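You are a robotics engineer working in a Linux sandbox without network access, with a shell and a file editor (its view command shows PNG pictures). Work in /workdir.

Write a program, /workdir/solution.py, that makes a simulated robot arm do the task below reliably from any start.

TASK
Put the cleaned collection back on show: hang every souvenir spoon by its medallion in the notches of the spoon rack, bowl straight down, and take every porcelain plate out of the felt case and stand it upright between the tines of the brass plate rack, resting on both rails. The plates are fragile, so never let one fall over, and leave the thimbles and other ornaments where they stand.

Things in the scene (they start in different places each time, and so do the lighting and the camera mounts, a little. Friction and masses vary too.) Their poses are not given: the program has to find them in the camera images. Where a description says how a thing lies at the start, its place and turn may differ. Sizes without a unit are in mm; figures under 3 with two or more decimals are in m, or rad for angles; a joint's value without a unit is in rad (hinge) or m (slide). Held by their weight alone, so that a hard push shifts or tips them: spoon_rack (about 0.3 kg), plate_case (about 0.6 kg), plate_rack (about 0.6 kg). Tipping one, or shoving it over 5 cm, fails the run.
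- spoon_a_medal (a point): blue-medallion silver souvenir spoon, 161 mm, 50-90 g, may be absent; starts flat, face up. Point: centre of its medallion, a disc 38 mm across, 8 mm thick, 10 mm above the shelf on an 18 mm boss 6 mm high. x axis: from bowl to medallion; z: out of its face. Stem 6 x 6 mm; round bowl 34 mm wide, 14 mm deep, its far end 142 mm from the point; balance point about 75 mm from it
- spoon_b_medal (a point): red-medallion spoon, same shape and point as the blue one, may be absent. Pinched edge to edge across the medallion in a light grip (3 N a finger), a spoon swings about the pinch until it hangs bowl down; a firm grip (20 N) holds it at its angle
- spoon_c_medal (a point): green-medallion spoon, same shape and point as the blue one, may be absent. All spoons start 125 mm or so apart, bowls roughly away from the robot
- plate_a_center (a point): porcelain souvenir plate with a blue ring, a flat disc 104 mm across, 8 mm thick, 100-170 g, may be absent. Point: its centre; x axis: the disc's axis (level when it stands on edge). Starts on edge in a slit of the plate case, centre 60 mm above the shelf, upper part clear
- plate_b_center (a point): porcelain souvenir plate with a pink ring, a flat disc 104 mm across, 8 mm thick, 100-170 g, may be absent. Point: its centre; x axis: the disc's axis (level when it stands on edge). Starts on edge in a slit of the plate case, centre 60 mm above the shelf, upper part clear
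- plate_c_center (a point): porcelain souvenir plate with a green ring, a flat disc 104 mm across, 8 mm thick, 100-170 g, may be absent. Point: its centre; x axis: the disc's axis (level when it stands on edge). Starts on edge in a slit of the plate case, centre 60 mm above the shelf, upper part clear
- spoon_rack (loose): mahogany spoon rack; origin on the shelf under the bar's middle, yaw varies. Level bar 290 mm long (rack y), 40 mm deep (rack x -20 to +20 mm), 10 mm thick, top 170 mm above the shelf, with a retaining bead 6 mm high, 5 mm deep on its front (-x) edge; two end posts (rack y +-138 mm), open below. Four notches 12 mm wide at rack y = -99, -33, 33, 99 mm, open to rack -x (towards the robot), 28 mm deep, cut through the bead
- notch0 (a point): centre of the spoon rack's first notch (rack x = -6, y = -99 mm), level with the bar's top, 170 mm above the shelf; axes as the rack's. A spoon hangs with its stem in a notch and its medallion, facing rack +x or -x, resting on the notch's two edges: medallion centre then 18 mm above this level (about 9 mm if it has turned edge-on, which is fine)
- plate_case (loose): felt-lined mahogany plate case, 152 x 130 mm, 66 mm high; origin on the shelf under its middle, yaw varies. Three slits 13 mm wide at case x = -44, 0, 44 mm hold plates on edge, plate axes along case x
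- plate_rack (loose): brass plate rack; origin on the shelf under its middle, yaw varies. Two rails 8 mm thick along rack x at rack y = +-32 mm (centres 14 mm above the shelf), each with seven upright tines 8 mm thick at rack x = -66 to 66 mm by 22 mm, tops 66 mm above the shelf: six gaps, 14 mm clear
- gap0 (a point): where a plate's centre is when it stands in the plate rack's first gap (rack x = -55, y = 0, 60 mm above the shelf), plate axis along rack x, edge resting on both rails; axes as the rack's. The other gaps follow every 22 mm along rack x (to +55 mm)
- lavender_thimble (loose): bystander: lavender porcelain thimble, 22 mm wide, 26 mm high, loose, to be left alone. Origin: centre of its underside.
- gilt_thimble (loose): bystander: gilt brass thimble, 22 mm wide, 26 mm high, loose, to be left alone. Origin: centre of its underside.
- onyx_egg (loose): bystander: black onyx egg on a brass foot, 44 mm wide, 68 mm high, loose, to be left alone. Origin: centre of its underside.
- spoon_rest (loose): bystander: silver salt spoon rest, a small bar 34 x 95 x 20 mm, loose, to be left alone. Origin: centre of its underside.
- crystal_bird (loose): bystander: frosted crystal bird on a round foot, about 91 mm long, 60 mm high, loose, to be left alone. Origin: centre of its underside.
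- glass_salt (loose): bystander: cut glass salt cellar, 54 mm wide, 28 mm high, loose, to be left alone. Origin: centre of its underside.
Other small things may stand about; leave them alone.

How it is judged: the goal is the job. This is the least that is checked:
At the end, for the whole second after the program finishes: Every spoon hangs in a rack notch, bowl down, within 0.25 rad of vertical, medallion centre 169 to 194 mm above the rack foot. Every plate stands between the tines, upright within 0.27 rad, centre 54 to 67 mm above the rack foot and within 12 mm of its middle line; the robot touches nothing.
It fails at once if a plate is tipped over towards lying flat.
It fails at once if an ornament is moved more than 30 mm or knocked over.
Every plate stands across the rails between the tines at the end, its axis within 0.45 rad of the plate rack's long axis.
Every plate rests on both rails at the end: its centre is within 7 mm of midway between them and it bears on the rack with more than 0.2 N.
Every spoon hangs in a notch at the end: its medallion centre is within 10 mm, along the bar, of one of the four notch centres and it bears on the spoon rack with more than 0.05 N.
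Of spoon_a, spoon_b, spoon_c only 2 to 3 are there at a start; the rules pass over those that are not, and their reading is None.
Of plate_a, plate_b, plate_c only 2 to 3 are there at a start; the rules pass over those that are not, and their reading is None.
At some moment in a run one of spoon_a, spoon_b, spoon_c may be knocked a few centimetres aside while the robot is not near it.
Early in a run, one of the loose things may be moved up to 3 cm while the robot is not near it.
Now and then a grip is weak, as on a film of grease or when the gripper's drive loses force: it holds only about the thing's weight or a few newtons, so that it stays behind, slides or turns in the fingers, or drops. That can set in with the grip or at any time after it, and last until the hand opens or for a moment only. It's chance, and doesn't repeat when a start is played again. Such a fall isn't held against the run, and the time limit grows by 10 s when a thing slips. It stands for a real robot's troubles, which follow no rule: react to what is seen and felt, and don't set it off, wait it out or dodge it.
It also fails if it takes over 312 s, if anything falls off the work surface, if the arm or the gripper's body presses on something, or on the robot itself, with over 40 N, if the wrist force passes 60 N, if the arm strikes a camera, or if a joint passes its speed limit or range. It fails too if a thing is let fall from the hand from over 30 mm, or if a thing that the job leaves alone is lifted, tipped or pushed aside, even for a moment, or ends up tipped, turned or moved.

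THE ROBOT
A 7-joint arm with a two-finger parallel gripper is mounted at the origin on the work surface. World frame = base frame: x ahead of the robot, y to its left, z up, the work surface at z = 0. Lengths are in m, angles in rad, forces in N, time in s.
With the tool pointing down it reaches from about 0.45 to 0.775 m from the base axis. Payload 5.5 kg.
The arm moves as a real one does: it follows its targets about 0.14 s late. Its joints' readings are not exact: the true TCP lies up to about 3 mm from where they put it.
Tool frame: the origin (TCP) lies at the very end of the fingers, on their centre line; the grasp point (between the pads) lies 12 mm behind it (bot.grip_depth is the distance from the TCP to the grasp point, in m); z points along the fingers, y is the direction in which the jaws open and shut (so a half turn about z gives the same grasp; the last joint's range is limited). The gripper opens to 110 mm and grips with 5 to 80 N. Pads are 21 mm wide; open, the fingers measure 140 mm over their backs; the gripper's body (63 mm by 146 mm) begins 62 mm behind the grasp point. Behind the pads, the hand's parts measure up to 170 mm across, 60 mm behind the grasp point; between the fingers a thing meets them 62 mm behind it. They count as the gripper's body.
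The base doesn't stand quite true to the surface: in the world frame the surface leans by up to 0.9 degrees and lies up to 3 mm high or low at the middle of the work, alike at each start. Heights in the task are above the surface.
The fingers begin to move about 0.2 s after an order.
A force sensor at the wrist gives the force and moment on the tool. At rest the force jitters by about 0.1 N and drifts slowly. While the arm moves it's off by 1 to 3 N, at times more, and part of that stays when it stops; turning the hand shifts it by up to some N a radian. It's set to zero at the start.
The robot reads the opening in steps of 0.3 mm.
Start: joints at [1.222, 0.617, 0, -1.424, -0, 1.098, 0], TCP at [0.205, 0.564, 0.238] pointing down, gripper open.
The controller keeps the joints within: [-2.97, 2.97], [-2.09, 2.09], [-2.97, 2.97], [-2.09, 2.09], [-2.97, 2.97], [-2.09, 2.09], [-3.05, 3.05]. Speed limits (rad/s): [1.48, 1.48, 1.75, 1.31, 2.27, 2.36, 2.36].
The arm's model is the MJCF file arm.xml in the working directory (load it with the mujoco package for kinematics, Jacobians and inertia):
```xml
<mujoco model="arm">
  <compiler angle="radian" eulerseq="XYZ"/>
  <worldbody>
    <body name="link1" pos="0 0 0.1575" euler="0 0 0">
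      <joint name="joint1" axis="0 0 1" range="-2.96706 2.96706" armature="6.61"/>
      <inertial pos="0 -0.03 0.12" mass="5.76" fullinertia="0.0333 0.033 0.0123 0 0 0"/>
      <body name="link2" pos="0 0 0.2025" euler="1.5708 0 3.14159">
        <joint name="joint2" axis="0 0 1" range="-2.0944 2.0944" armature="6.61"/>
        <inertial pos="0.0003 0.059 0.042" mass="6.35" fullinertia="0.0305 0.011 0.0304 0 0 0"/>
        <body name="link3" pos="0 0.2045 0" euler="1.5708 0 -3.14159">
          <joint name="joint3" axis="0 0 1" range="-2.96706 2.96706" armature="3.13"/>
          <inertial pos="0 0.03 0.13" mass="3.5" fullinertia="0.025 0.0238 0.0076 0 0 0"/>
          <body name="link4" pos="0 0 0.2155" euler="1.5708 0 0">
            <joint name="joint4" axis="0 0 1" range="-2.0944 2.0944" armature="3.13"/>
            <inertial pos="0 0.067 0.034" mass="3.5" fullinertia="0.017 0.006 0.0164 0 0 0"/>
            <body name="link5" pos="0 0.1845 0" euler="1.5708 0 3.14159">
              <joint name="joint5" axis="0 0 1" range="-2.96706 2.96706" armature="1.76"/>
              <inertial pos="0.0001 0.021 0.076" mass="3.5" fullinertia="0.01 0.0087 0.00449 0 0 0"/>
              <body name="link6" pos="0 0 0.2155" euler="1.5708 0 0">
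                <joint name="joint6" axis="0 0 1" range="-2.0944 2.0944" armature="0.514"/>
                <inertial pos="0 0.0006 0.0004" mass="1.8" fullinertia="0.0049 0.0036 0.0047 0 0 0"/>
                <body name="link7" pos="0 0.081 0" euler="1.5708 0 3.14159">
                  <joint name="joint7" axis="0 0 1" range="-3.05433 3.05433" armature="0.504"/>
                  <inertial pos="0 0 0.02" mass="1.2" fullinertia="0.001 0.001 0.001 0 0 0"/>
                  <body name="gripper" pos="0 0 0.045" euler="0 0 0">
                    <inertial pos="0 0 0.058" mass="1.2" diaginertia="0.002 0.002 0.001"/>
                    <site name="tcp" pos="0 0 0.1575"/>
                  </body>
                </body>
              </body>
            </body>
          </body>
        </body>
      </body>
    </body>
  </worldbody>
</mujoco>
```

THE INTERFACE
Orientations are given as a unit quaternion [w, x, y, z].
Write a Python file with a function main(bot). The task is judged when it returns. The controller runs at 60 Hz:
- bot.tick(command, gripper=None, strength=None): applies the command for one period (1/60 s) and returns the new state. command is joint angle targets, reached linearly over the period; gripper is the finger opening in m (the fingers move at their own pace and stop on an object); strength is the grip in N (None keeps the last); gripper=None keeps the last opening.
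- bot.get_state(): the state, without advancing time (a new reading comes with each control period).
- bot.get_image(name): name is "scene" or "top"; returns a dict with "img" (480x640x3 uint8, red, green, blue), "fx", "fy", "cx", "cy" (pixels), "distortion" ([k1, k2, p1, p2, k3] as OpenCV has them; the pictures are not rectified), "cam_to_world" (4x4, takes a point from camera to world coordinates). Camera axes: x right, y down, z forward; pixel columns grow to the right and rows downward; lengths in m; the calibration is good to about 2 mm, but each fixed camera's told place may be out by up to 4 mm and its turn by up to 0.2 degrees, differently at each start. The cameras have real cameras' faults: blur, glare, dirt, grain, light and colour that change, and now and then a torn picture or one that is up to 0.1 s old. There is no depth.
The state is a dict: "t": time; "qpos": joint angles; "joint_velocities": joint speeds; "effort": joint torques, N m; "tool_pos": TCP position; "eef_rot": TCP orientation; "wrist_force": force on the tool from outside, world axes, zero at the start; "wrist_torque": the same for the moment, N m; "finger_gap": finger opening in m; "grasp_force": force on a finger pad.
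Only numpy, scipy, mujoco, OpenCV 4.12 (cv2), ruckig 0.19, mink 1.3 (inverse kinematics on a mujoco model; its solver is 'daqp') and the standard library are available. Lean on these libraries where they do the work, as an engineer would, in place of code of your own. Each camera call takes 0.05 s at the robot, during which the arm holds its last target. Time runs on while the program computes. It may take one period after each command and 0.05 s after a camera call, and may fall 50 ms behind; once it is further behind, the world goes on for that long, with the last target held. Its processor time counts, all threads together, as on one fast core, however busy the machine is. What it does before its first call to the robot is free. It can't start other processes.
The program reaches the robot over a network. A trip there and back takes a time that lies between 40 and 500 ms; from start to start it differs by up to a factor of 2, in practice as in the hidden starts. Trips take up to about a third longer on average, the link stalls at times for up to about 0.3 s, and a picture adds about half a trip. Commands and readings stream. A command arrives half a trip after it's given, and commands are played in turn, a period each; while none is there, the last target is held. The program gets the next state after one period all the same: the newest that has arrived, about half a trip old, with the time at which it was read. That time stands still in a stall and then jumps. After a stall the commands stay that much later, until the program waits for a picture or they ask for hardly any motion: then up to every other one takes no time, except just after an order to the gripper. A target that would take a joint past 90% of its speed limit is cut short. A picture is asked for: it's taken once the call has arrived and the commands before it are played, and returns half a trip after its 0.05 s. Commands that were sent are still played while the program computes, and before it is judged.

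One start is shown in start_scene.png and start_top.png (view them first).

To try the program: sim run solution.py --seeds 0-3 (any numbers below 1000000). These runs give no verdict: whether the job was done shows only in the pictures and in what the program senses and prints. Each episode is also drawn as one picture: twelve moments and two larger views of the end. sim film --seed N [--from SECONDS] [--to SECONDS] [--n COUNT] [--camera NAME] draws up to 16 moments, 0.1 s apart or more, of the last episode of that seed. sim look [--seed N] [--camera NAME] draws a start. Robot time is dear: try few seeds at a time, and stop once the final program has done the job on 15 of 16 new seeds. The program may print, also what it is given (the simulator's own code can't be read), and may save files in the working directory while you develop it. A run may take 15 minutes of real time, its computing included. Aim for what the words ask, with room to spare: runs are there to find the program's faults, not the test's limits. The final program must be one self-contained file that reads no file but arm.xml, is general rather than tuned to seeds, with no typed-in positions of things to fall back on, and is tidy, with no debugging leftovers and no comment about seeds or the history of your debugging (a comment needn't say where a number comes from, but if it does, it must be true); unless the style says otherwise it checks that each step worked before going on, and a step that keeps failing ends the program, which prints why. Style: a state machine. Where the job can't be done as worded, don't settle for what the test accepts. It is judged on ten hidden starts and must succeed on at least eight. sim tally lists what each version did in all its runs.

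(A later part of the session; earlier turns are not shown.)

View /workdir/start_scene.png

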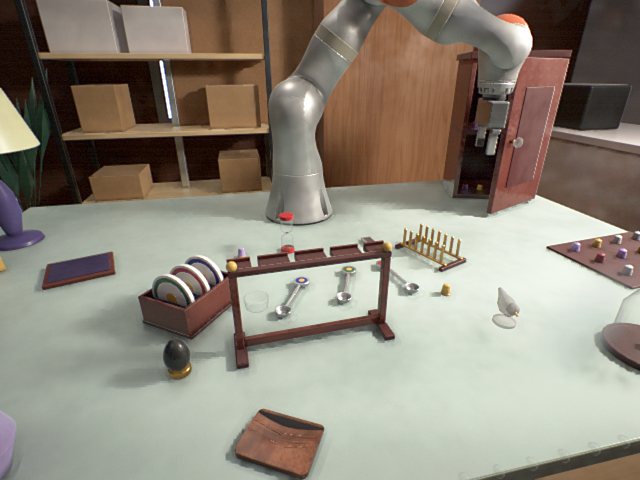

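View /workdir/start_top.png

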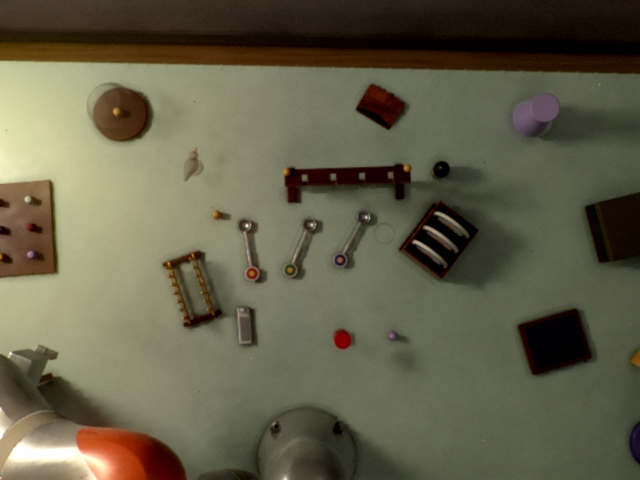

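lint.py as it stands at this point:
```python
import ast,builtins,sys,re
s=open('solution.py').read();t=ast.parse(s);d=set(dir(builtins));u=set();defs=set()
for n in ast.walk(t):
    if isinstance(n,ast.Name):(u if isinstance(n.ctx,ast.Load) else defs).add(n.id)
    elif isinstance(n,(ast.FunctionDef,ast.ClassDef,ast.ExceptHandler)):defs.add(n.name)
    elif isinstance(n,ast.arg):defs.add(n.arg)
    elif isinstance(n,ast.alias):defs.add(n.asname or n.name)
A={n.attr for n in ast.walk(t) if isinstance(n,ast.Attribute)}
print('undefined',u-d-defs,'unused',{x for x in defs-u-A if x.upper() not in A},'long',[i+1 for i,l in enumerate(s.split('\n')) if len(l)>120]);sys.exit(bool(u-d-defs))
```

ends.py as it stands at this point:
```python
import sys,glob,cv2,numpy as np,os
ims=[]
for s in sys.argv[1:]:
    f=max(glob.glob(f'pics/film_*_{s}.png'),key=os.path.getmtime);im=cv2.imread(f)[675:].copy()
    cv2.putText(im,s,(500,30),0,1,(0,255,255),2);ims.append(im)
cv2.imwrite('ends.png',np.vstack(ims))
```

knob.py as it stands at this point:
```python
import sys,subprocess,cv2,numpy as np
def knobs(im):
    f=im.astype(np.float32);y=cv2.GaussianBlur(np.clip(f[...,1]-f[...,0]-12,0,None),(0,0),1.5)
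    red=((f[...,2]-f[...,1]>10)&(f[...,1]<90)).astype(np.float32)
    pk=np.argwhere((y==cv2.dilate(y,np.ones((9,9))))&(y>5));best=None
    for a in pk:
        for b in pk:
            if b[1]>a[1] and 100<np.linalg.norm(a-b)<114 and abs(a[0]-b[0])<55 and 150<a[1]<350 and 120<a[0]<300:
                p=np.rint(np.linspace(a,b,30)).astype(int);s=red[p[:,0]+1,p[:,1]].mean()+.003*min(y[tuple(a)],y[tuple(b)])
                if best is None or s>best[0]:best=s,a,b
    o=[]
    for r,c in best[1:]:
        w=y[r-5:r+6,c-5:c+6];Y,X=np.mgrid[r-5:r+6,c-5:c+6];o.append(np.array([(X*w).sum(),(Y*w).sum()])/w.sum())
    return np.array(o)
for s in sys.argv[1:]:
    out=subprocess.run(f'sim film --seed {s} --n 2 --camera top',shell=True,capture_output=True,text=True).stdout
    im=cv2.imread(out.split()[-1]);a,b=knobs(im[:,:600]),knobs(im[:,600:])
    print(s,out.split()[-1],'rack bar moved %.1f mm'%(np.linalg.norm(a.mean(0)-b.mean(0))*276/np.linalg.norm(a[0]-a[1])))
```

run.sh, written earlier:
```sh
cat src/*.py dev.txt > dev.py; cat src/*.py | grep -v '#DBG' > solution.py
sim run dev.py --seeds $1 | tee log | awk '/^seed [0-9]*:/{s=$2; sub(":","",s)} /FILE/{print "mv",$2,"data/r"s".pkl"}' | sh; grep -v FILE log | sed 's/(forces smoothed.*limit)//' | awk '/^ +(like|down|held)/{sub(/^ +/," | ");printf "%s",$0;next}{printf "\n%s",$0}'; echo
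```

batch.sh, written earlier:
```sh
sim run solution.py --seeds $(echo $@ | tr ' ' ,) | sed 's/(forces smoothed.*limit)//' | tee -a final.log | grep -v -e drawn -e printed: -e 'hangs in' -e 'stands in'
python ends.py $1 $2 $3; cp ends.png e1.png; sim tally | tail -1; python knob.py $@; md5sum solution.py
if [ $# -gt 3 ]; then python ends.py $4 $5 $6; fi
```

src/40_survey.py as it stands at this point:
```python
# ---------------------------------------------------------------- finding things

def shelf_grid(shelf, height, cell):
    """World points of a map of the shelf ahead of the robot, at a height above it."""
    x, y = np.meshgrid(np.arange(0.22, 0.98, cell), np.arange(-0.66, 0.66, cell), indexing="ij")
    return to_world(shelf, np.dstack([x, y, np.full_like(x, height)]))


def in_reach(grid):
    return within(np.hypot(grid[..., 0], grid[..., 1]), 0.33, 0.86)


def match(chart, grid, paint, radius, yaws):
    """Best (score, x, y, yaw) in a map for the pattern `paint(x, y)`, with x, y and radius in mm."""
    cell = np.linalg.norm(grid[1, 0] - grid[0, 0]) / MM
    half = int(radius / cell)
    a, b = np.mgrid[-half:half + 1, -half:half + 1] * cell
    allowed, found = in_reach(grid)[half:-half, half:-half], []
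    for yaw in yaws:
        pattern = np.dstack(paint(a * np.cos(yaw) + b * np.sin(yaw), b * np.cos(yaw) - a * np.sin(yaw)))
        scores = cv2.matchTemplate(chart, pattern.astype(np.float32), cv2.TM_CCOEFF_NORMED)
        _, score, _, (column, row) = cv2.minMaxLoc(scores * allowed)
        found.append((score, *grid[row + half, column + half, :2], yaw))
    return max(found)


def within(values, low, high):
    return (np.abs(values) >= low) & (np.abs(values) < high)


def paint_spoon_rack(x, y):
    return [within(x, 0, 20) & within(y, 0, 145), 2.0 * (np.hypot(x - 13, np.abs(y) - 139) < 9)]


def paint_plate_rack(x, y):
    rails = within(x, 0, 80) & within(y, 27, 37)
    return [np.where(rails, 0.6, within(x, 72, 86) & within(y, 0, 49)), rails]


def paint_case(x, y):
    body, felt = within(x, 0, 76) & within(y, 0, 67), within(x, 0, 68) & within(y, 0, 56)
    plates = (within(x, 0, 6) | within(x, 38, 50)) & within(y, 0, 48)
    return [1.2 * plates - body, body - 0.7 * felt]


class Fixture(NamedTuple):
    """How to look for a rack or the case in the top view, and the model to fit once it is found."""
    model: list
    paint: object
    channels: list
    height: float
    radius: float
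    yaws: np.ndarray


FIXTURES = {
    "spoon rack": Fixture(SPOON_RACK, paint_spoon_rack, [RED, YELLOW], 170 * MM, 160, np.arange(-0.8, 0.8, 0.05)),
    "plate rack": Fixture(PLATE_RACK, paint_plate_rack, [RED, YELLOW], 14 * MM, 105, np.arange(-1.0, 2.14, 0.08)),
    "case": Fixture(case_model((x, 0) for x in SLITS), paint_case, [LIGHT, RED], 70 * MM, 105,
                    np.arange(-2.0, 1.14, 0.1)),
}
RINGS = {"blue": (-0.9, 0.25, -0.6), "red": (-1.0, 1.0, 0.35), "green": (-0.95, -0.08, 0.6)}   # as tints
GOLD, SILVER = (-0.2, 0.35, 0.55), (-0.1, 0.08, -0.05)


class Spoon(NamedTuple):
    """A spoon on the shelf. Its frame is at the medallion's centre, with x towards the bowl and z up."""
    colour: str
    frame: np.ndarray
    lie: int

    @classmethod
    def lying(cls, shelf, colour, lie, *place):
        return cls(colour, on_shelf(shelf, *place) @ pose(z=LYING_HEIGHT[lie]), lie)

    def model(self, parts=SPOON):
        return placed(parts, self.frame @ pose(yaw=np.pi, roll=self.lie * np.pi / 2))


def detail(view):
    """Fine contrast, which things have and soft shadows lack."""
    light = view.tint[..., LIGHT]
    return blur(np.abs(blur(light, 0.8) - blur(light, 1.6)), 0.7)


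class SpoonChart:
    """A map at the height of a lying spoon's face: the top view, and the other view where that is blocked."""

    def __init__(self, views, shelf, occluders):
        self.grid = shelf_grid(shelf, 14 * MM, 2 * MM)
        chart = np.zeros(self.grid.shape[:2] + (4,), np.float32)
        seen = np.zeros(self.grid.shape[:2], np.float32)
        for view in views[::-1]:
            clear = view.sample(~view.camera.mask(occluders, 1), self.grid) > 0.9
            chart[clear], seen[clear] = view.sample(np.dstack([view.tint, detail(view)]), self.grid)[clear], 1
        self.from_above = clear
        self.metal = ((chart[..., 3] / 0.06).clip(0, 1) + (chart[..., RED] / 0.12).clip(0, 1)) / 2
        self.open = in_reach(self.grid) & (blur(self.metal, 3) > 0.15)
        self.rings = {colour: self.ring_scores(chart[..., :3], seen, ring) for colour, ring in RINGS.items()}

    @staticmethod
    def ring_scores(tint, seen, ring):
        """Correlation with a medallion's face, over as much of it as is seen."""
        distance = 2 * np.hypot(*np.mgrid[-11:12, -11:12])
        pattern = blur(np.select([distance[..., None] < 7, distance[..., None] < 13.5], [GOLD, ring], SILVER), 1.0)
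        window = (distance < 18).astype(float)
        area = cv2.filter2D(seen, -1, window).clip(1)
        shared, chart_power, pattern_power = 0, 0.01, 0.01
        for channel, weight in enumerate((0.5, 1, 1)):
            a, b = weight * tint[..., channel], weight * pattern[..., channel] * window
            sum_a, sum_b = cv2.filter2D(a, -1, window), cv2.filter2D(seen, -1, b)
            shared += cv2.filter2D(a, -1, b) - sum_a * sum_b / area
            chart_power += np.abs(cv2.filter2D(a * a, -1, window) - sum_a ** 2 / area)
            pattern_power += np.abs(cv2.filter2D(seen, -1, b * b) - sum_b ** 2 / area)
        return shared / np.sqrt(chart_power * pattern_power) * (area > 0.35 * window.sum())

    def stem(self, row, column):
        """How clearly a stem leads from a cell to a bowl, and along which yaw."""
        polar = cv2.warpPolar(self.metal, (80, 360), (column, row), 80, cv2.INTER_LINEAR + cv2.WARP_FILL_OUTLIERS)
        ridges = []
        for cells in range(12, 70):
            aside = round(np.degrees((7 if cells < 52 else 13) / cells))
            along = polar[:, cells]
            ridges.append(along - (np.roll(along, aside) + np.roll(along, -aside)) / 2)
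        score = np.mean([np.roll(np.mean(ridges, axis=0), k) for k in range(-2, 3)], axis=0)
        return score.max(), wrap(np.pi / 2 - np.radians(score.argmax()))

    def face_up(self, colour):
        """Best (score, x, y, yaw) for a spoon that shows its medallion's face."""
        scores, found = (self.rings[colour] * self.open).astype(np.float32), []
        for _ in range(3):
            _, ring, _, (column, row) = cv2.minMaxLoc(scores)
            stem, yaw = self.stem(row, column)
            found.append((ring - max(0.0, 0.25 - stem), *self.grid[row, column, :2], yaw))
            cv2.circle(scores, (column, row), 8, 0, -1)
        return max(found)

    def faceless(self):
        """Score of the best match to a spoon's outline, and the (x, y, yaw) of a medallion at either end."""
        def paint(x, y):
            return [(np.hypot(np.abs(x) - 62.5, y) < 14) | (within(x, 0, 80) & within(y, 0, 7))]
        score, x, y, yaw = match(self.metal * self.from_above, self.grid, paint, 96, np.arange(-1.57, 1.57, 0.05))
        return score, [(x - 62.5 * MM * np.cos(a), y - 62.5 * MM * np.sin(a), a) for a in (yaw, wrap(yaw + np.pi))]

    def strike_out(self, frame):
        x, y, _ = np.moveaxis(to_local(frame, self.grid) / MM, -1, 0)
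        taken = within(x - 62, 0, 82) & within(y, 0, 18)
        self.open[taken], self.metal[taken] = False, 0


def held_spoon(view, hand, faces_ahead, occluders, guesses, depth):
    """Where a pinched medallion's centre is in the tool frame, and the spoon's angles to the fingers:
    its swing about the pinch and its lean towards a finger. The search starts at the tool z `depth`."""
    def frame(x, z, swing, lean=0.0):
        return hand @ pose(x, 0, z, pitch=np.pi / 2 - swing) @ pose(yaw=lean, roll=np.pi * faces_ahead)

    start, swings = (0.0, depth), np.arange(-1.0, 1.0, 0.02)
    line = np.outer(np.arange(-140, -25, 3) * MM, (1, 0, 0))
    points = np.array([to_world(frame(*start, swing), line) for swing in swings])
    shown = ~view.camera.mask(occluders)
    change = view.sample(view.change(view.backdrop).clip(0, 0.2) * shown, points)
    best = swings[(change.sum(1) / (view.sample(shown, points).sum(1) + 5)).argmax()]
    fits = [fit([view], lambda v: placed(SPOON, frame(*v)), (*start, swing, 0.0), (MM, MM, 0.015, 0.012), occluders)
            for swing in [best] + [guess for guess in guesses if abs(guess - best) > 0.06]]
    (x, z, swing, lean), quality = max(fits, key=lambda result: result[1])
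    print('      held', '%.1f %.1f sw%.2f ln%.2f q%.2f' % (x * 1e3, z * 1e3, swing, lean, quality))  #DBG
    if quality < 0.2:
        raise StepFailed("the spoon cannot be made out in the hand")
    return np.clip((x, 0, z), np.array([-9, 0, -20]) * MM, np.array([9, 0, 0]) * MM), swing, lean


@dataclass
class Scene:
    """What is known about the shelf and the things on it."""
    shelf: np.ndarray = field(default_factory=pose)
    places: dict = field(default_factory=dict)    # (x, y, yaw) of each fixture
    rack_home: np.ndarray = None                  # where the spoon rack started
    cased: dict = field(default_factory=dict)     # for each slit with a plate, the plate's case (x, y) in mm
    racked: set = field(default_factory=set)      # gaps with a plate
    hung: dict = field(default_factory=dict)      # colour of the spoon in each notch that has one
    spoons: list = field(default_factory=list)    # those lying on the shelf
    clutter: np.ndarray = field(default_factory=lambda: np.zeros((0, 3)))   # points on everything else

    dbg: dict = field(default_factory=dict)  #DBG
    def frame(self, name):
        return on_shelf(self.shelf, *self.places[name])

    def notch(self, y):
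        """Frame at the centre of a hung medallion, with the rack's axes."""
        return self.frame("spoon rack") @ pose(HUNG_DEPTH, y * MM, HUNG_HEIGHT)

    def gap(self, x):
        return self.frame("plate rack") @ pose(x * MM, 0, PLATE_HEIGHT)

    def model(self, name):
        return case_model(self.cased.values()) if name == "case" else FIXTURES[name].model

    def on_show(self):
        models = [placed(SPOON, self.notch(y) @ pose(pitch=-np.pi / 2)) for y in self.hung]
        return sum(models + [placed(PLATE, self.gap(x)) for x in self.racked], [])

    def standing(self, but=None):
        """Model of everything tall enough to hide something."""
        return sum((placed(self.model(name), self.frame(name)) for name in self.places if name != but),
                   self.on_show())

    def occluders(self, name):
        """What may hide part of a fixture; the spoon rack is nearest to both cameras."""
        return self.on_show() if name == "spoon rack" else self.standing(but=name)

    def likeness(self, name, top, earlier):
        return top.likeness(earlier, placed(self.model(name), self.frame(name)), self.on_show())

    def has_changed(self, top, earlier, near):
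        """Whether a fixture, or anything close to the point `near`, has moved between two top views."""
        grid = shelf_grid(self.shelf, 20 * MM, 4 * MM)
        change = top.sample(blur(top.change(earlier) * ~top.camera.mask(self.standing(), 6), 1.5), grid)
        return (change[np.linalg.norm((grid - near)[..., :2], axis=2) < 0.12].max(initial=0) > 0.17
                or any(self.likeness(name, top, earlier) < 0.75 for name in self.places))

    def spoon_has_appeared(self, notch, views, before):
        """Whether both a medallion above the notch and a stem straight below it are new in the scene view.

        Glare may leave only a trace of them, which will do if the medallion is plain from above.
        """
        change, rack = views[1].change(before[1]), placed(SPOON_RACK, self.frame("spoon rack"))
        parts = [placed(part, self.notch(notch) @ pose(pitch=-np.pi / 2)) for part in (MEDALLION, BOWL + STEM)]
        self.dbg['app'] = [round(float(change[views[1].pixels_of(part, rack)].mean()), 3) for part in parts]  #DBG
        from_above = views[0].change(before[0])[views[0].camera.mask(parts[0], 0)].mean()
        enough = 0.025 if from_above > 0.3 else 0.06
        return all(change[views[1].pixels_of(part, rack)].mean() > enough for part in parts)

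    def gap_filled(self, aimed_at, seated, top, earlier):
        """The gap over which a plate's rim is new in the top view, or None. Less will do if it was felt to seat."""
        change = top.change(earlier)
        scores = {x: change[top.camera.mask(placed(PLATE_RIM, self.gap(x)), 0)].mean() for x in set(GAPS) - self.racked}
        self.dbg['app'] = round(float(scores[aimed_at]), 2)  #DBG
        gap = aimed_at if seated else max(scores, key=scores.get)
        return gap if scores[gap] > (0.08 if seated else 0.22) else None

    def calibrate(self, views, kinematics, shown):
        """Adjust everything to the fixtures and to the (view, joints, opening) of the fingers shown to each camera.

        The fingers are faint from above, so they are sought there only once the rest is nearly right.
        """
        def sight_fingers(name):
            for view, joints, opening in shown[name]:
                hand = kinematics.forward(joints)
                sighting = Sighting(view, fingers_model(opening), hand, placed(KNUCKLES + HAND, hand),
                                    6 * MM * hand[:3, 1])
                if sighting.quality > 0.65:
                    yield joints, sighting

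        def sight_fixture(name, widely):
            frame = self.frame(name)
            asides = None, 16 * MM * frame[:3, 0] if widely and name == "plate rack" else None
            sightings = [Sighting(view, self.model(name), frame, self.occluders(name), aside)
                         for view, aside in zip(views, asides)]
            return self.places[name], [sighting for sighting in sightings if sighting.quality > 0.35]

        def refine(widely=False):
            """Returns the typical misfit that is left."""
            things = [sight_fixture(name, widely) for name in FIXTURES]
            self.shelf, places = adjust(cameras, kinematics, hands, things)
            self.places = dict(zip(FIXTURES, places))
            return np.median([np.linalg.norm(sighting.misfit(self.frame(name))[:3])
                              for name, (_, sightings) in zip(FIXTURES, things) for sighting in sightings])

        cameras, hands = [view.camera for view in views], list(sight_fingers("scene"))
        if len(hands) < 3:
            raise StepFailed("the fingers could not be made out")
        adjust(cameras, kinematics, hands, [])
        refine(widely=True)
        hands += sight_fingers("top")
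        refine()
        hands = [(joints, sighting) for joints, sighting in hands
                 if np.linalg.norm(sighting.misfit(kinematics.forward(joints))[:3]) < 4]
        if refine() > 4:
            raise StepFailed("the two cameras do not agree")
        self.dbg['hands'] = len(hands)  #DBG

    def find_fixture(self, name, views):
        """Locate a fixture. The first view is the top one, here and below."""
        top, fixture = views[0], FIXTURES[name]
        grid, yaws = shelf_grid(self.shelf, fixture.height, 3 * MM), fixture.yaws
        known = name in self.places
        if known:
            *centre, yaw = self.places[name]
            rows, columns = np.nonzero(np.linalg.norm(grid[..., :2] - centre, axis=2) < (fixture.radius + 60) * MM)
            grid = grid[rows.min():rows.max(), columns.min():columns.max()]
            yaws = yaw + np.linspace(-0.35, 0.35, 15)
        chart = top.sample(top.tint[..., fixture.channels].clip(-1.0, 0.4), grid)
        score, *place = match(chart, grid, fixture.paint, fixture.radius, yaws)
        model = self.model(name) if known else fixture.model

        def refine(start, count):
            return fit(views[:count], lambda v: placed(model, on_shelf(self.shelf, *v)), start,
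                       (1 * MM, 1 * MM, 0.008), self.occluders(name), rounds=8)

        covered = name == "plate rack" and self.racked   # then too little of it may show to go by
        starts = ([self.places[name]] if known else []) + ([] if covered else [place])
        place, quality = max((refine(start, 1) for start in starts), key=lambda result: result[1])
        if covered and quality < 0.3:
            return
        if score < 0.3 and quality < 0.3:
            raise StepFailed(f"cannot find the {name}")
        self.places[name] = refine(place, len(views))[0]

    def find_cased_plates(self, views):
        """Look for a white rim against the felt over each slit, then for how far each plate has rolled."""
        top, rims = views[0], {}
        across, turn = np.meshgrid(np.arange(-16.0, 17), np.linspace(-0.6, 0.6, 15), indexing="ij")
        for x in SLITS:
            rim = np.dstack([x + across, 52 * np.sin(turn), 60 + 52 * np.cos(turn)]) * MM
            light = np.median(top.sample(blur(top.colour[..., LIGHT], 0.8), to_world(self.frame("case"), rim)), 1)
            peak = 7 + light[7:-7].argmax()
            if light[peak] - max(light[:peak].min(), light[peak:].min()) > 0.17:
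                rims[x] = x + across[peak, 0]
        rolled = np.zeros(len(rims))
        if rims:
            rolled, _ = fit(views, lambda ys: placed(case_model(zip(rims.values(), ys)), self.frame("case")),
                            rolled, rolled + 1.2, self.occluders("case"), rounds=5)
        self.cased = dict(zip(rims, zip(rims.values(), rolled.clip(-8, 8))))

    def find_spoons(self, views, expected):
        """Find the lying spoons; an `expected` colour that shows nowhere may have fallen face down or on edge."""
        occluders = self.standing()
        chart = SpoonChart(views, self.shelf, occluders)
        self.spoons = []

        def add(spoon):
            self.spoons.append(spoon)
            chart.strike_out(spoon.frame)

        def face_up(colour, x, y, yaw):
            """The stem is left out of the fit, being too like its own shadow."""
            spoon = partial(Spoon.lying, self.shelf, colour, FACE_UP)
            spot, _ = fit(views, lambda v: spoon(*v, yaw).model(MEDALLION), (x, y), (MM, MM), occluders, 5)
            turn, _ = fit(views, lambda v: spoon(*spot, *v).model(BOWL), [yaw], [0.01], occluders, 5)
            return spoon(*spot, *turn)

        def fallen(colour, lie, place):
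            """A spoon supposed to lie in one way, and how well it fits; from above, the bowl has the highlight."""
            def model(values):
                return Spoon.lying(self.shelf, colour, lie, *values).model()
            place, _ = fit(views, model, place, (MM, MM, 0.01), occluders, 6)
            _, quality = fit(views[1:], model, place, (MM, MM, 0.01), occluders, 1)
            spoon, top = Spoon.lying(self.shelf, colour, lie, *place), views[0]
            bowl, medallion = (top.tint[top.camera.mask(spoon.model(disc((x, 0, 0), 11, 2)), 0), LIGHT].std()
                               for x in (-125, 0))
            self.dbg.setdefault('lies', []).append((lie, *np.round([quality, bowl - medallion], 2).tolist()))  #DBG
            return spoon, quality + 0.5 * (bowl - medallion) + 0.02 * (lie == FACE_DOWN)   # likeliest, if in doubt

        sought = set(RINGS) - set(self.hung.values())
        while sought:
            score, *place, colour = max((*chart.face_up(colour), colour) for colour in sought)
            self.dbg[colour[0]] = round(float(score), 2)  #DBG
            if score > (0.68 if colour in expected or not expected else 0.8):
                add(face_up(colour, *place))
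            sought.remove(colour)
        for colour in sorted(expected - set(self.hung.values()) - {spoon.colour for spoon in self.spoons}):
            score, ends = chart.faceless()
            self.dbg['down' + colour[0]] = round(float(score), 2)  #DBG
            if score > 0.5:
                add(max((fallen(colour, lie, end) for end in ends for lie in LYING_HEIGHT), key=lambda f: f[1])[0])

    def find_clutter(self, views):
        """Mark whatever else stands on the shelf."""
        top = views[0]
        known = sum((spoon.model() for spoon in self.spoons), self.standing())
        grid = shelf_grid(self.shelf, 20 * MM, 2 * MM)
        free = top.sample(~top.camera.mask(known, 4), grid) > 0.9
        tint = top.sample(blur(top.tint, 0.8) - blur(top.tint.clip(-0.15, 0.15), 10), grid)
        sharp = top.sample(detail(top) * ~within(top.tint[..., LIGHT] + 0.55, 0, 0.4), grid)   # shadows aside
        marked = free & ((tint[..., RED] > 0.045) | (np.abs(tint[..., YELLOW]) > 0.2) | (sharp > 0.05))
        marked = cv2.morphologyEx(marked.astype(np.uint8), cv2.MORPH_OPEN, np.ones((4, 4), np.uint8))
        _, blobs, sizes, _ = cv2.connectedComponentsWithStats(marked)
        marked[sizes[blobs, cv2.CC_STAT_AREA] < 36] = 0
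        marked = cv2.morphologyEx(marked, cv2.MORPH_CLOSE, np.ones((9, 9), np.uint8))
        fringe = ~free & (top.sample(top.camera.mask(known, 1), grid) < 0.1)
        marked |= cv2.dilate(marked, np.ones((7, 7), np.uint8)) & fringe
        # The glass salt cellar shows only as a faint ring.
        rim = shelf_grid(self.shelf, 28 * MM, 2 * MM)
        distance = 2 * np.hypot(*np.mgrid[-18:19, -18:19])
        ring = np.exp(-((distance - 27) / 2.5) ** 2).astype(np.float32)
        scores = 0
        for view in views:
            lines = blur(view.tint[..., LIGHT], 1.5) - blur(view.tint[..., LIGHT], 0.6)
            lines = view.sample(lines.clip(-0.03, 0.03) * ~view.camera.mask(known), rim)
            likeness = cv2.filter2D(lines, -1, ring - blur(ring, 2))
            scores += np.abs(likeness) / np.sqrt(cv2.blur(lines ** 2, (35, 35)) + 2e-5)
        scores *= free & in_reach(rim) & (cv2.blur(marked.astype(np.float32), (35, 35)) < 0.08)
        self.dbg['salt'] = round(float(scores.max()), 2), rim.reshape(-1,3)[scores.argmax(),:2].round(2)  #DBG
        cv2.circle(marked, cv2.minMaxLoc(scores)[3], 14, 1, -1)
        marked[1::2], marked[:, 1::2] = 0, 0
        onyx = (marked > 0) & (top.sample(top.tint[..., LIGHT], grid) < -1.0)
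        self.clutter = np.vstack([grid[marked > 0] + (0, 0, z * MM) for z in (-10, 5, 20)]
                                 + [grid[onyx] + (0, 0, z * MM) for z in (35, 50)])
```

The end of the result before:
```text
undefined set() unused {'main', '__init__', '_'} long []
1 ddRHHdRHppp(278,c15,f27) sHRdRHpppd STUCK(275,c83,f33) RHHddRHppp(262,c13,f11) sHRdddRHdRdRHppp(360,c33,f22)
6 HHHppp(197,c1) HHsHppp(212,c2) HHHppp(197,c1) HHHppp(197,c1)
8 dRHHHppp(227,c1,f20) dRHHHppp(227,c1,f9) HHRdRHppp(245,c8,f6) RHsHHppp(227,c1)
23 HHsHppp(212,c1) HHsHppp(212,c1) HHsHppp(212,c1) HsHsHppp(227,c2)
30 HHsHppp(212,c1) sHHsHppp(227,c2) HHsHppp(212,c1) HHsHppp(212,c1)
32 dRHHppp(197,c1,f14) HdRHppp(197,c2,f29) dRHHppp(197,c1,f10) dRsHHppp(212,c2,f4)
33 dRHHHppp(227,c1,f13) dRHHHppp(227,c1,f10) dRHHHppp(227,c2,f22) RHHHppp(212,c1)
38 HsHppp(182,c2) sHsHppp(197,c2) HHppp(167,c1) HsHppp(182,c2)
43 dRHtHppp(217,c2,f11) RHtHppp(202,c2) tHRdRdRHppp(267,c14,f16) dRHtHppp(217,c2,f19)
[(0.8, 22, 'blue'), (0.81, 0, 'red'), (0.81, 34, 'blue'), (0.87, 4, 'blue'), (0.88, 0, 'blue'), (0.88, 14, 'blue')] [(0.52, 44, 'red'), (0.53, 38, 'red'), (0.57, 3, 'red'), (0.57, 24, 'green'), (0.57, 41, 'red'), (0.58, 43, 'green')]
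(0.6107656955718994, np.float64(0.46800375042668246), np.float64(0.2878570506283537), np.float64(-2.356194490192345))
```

```bash
cd /workdir && sed -i 's/score > (0.68 if colour/score > (0.71 if colour/' src/40_survey.py; cp dev0.txt dev.txt; cat >> dev.txt <<'E'
def sd(s,g,v,l): Job.set_down(s,g,v,14);return False
DevJob.set_down=sd
_c=DevJob.choose
DevJob.choose=lambda s: State.DONE if s.scene.hung else _c(s)
E
sh run.sh 232; cp dev0.txt dev.txt
```

```text
undefined set() unused {'_', '__init__', 'main'} long []

seed 232: ran (73.96 s, 8.51 s of it while the program computed)
  peaks : {'wrist_N': 11.0, 'joint_speed': 0.78}
       shelf [-4.23  7.36  2.37] [-1.05 -0.37 -1.89  1.41 -0.31  0.04  0.  ]
       38 {'hands': 9, 'g': 0.94, 'b': 0.92, 'r': 0.44} [[-45, -1], [0, 0], [43, 1]] [643.7  71.6  39.4 465.2 278.3 605.1] ('green', 'RAISE_SPOON') | held 1.9 -6.6 sw0.18 ln-0.00 q0.83 | held 2.5 -6.4 sw0.09 ln0.00 q0.89 | held 1.9 -6.2 sw0.08 ln-0.00 q0.92 | held 1.2 -10.0 sw0.05 ln0.01 q0.91
     70.7 s  the green spoon hangs in the notch at -33 mm
     70.7 s  done: 1 spoons hang and 0 plates stand
1 run
```

```bash
cd /workdir && mv final.log v24.log; sh batch.sh 236 237 238 239 240 241
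```

View /workdir/e1.png

View /workdir/ends.png

```text
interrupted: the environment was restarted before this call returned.
```

```text
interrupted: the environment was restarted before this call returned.
```

```text
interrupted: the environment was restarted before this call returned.
```

Call bash:
```json
{"restart": true}
```

```bash
cd /workdir; md5sum solution.py; ls -lt *.log pics/film_* | head -12; cat final.log; timeout 20 sim tally | tail -12; pgrep -af 'sim run'; nproc
```

```text
1f0baf5a70a113142c82d97a5765b63f  solution.py
-rw-r--r-- 1 agent agent       0 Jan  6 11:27 final.log
-rw-r--r-- 1 agent agent 1696880 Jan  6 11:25 pics/film_133_232.png
-rw-r--r-- 1 agent agent 1666361 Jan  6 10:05 pics/film_132_231.png
-rw-r--r-- 1 agent agent    7077 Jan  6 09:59 v24.log
-rw-r--r-- 1 agent agent 1664412 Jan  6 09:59 pics/film_131_235.png
-rw-r--r-- 1 agent agent 1669311 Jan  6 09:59 pics/film_131_234.png
-rw-r--r-- 1 agent agent 1614767 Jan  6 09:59 pics/film_131_233.png
-rw-r--r-- 1 agent agent 1673888 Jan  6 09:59 pics/film_131_232.png
-rw-r--r-- 1 agent agent 1655376 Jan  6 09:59 pics/film_131_231.png
-rw-r--r-- 1 agent agent 1681017 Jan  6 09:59 pics/film_131_230.png
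-rw-r--r-- 1 agent agent 1613040 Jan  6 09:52 pics/film_125_229.png
-rw-r--r-- 1 agent agent 1708382 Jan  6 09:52 pics/film_125_228.png
version 16, solution.py: 4 runs, on seeds 200-203; peak wrist force 24 N, highest fall 0 mm, largest shift of a thing to be left alone 0 mm
version 17, dev.py: 1 runs, on seeds 203; peak wrist force 24 N, highest fall 0 mm, largest shift of a thing to be left alone 0 mm
version 18, solution.py: 6 runs, on seeds 204-209; peak wrist force 23 N, highest fall 14 mm, largest shift of a thing to be left alone 0 mm
version 19, solution.py: 12 runs, on seeds 208,210-220; peak wrist force 25 N, highest fall 2 mm, largest shift of a thing to be left alone 6 mm
version 20, dev.py: 1 runs, on seeds 216; peak wrist force 6 N, highest fall 0 mm, largest shift of a thing to be left alone 0 mm
version 21, solution.py: 6 runs, on seeds 216,221-225; peak wrist force 23 N, highest fall 56 mm, largest shift of a thing to be left alone 0 mm
version 22, dev.py: 1 runs, on seeds 222; peak wrist force 18 N, highest fall 0 mm, largest shift of a thing to be left alone 0 mm
version 23, solution.py: 2 runs, on seeds 221,225; peak wrist force 22 N, highest fall 10 mm, largest shift of a thing to be left alone 0 mm
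version 24, solution.py: 11 runs, on seeds 225-235; peak wrist force 28 N, highest fall 16 mm, largest shift of a thing to be left alone 0 mm
version 25, dev.py: 1 runs, on seeds 231; peak wrist force 17 N, highest fall 0 mm, largest shift of a thing to be left alone 0 mm
version 26, dev.py: 1 runs, on seeds 232; peak wrist force 11 N, highest fall 0 mm, largest shift of a thing to be left alone 0 mm
version 27, solution.py as it stands: 6 runs, on seeds 236-241; peak wrist force 25 N, highest fall 11 mm, largest shift of a thing to be left alone 1 mm
4
```

```bash
cd /workdir && timeout 90 python - <<'E'
import subprocess,cv2,numpy as np
R=[]
for s in range(236,242):
    r=[]
    for c in('top','scene'):
        o=subprocess.run(f'sim film --seed {s} --n 2 --camera {c}',shell=True,capture_output=True,text=True);print(s,o.stdout.strip(),o.stderr.strip()[-100:])
        im=cv2.imread(o.stdout.split()[-1]) if o.stdout.split() else None
        r.append(im[:,600:] if im is not None else np.zeros((450,600,3),np.uint8))
    r=np.hstack(r);cv2.putText(r,str(s),(500,30),0,1,(0,255,255),2);R.append(r)
cv2.imwrite('a1.png',np.vstack(R[:3]));cv2.imwrite('a2.png',np.vstack(R[3:]))
E
(setsid timeout 480 sim run solution.py --seeds 242-245 > h1.log 2>&1 &)
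```

View /workdir/a1.png

View /workdir/a2.png

```text
236 picture: /workdir/pics/part_106_236.png 
236 picture: /workdir/pics/part_107_236.png 
237 picture: /workdir/pics/part_108_237.png 
237 picture: /workdir/pics/part_109_237.png 
238 picture: /workdir/pics/part_110_238.png 
238 picture: /workdir/pics/part_111_238.png 
239 picture: /workdir/pics/part_112_239.png 
239 picture: /workdir/pics/part_113_239.png 
240 picture: /workdir/pics/part_114_240.png 
240 picture: /workdir/pics/part_115_240.png 
241 picture: /workdir/pics/part_116_241.png 
241 picture: /workdir/pics/part_117_241.png 
```

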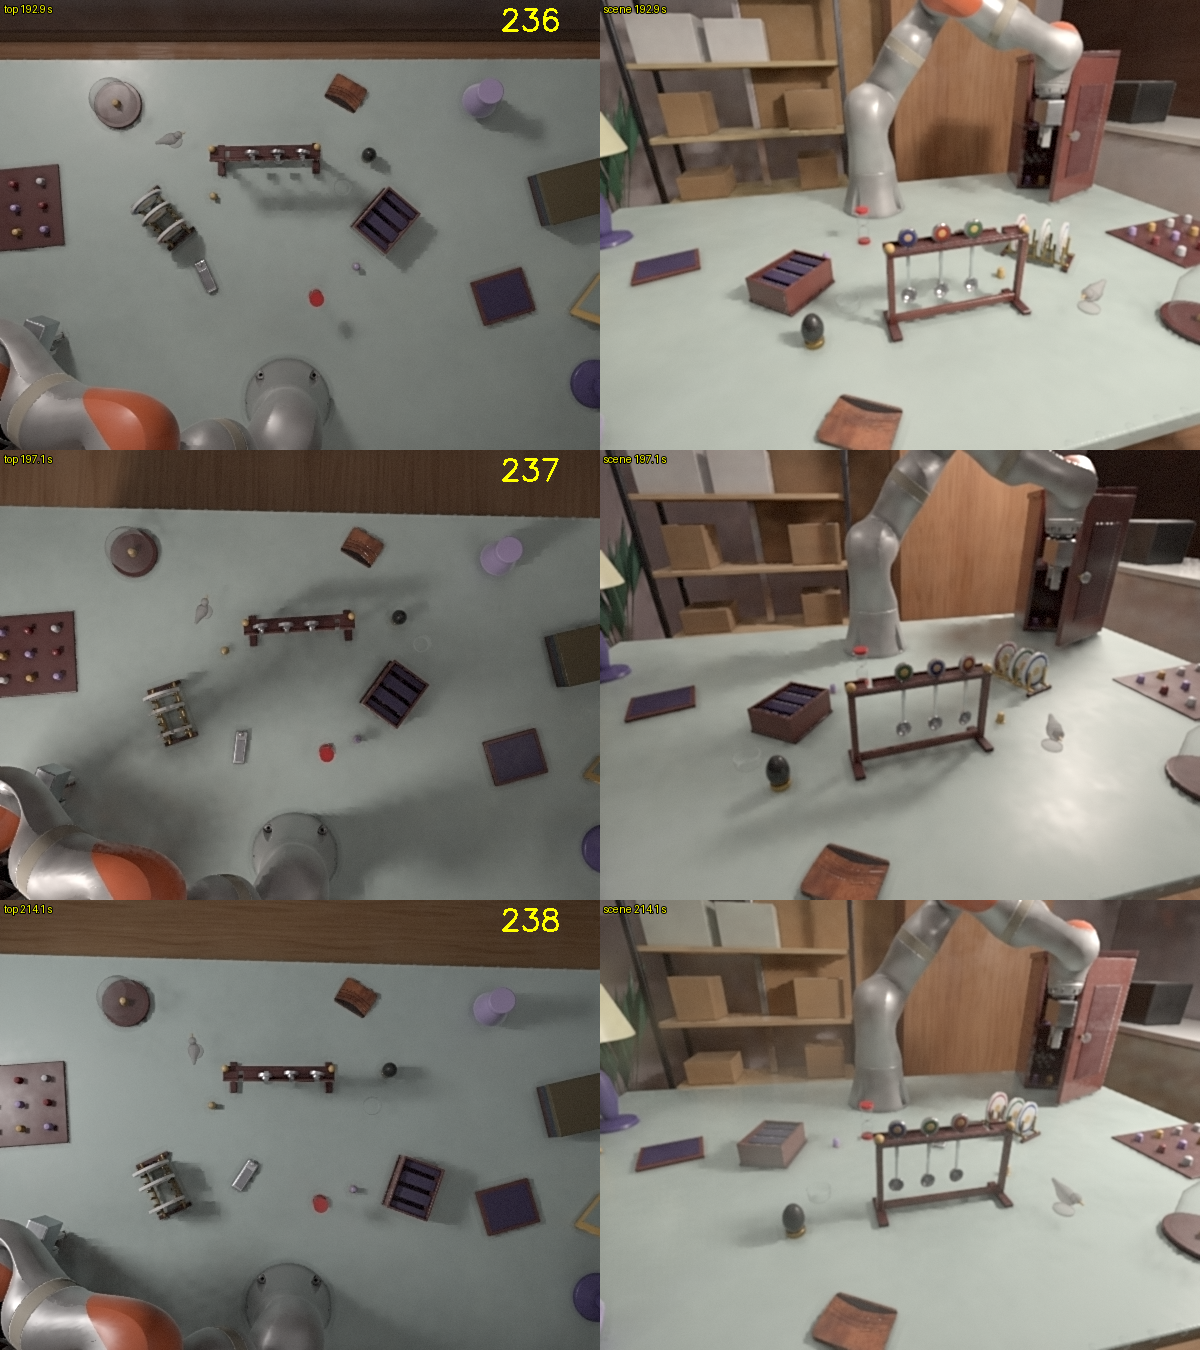

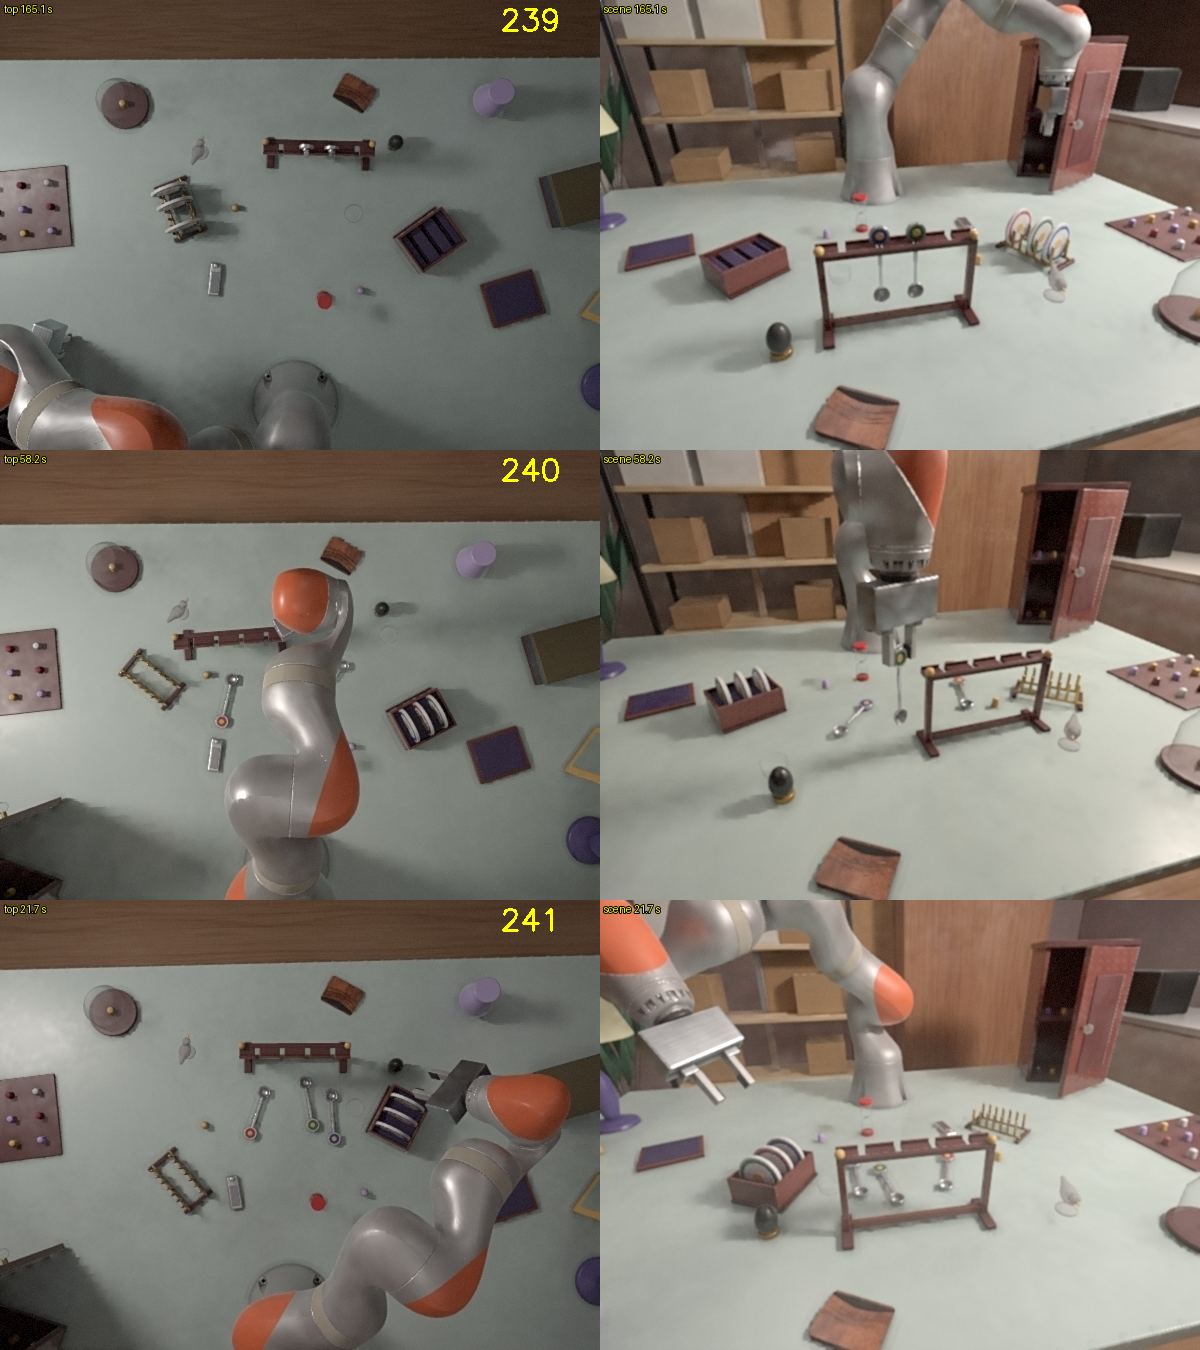

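```bash
cd /workdir && python lint.py; grep -niE 'dbg|debug|pickle|open\(|todo|print\(' solution.py; grep -n '#.*seed' solution.py; for i in $(seq 80); do grep -q '^[0-9]* run' h1.log && break; sleep 5; done; grep -v -e drawn -e printed: -e 'hangs in' -e 'stands in' h1.log | sed 's/(forces smoothed.*limit)//'; if grep -q '^[0-9]* run' h1.log; then (setsid timeout 400 sim run solution.py --seeds 240,241,246,247 > h2.log 2>&1 &); python ends.py 242 243 244 245; fi
```

View /workdir/ends.png

```text
undefined set() unused {'__init__', '_', 'main'} long []
1447:        print(f"{self.arm.state['t']:5.1f} s  {text}")
bash: line 27: setsid: command not found
```

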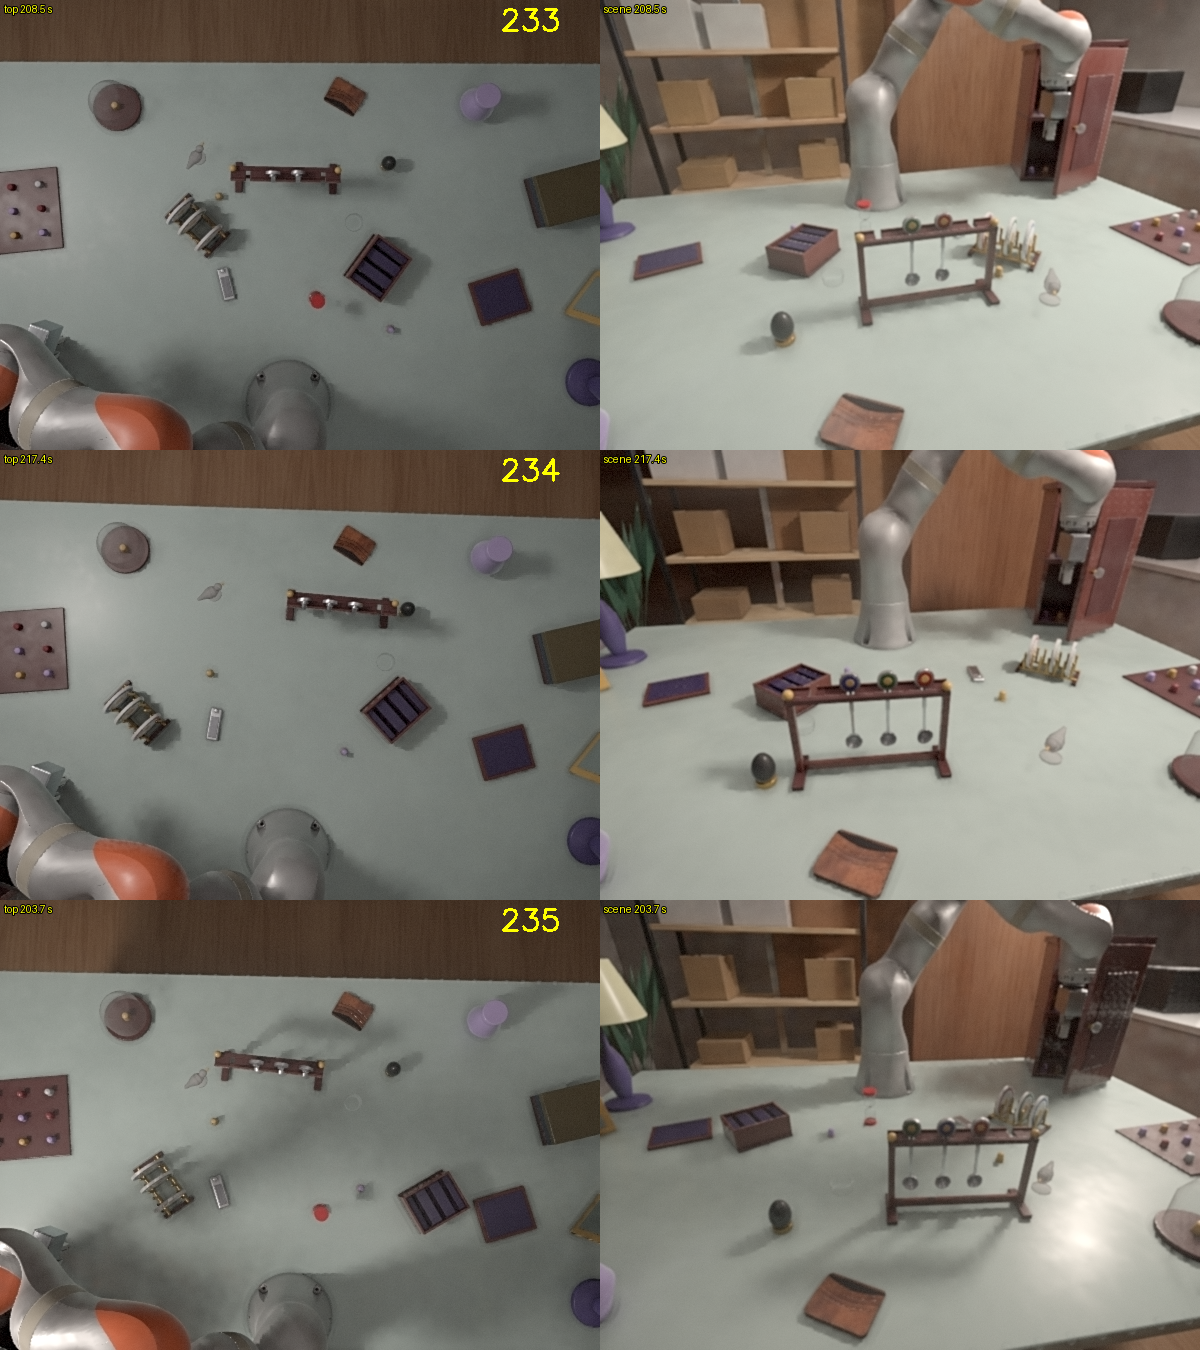

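```bash
cd /workdir && rm -f ends.png; timeout 350 sim run solution.py --seeds 240,241 > h2.log 2>&1; grep -v -e drawn -e printed: -e 'hangs in' -e 'stands in' h2.log; python ends.py 240 241; timeout 10 sim tally | tail -1; timeout 20 python knob.py 236 237 238 239 240 241; md5sum solution.py
```

View /workdir/ends.png

```text
version 27, solution.py as it stands: 6 runs, on seeds 236-241; peak wrist force 25 N, highest fall 11 mm, largest shift of a thing to be left alone 1 mm
236 /workdir/pics/part_118_236.png rack bar moved 0.0 mm
237 /workdir/pics/part_119_237.png rack bar moved 27.4 mm
238 /workdir/pics/part_120_238.png rack bar moved 0.1 mm
239 /workdir/pics/part_121_239.png rack bar moved 0.0 mm
240 /workdir/pics/part_122_240.png rack bar moved 0.1 mm
241 /workdir/pics/part_123_241.png rack bar moved 0.2 mm
1f0baf5a70a113142c82d97a5765b63f  solution.py
Traceback (most recent call last):
  File "/workdir/ends.py", line 4, in <module>
    f=max(glob.glob(f'pics/film_*_{s}.png'),key=os.path.getmtime);im=cv2.imread(f)[675:].copy()
ValueError: max() iterable argument is empty
```

```text
The path /workdir/ends.png does not exist. Please provide a valid path.
```

```bash
cd /workdir && timeout 5 sim tally | tail -1; timeout 15 python - <<'E'
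import subprocess,cv2,numpy as np
cv2.imwrite('a1.png',np.hstack([cv2.imread(subprocess.run(f'sim film --seed {s} --n 2 --camera scene',shell=True,capture_output=True,text=True).stdout.split()[-1])[:,600:] for s in(240,241)]))
E
```

View /workdir/a1.png

```text
version 27, solution.py as it stands: 8 runs, on seeds 236-241; peak wrist force 25 N, highest fall 11 mm, largest shift of a thing to be left alone 1 mm
```

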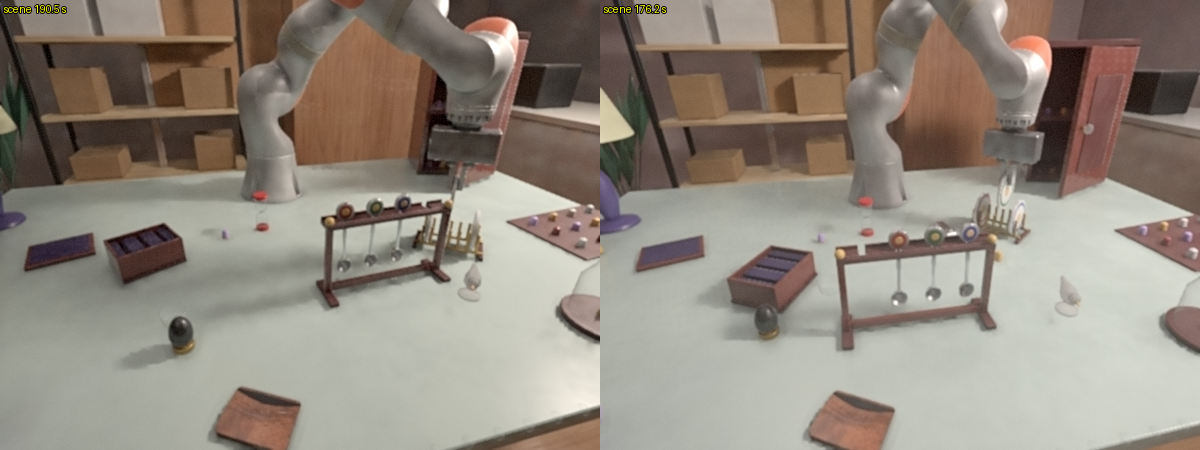

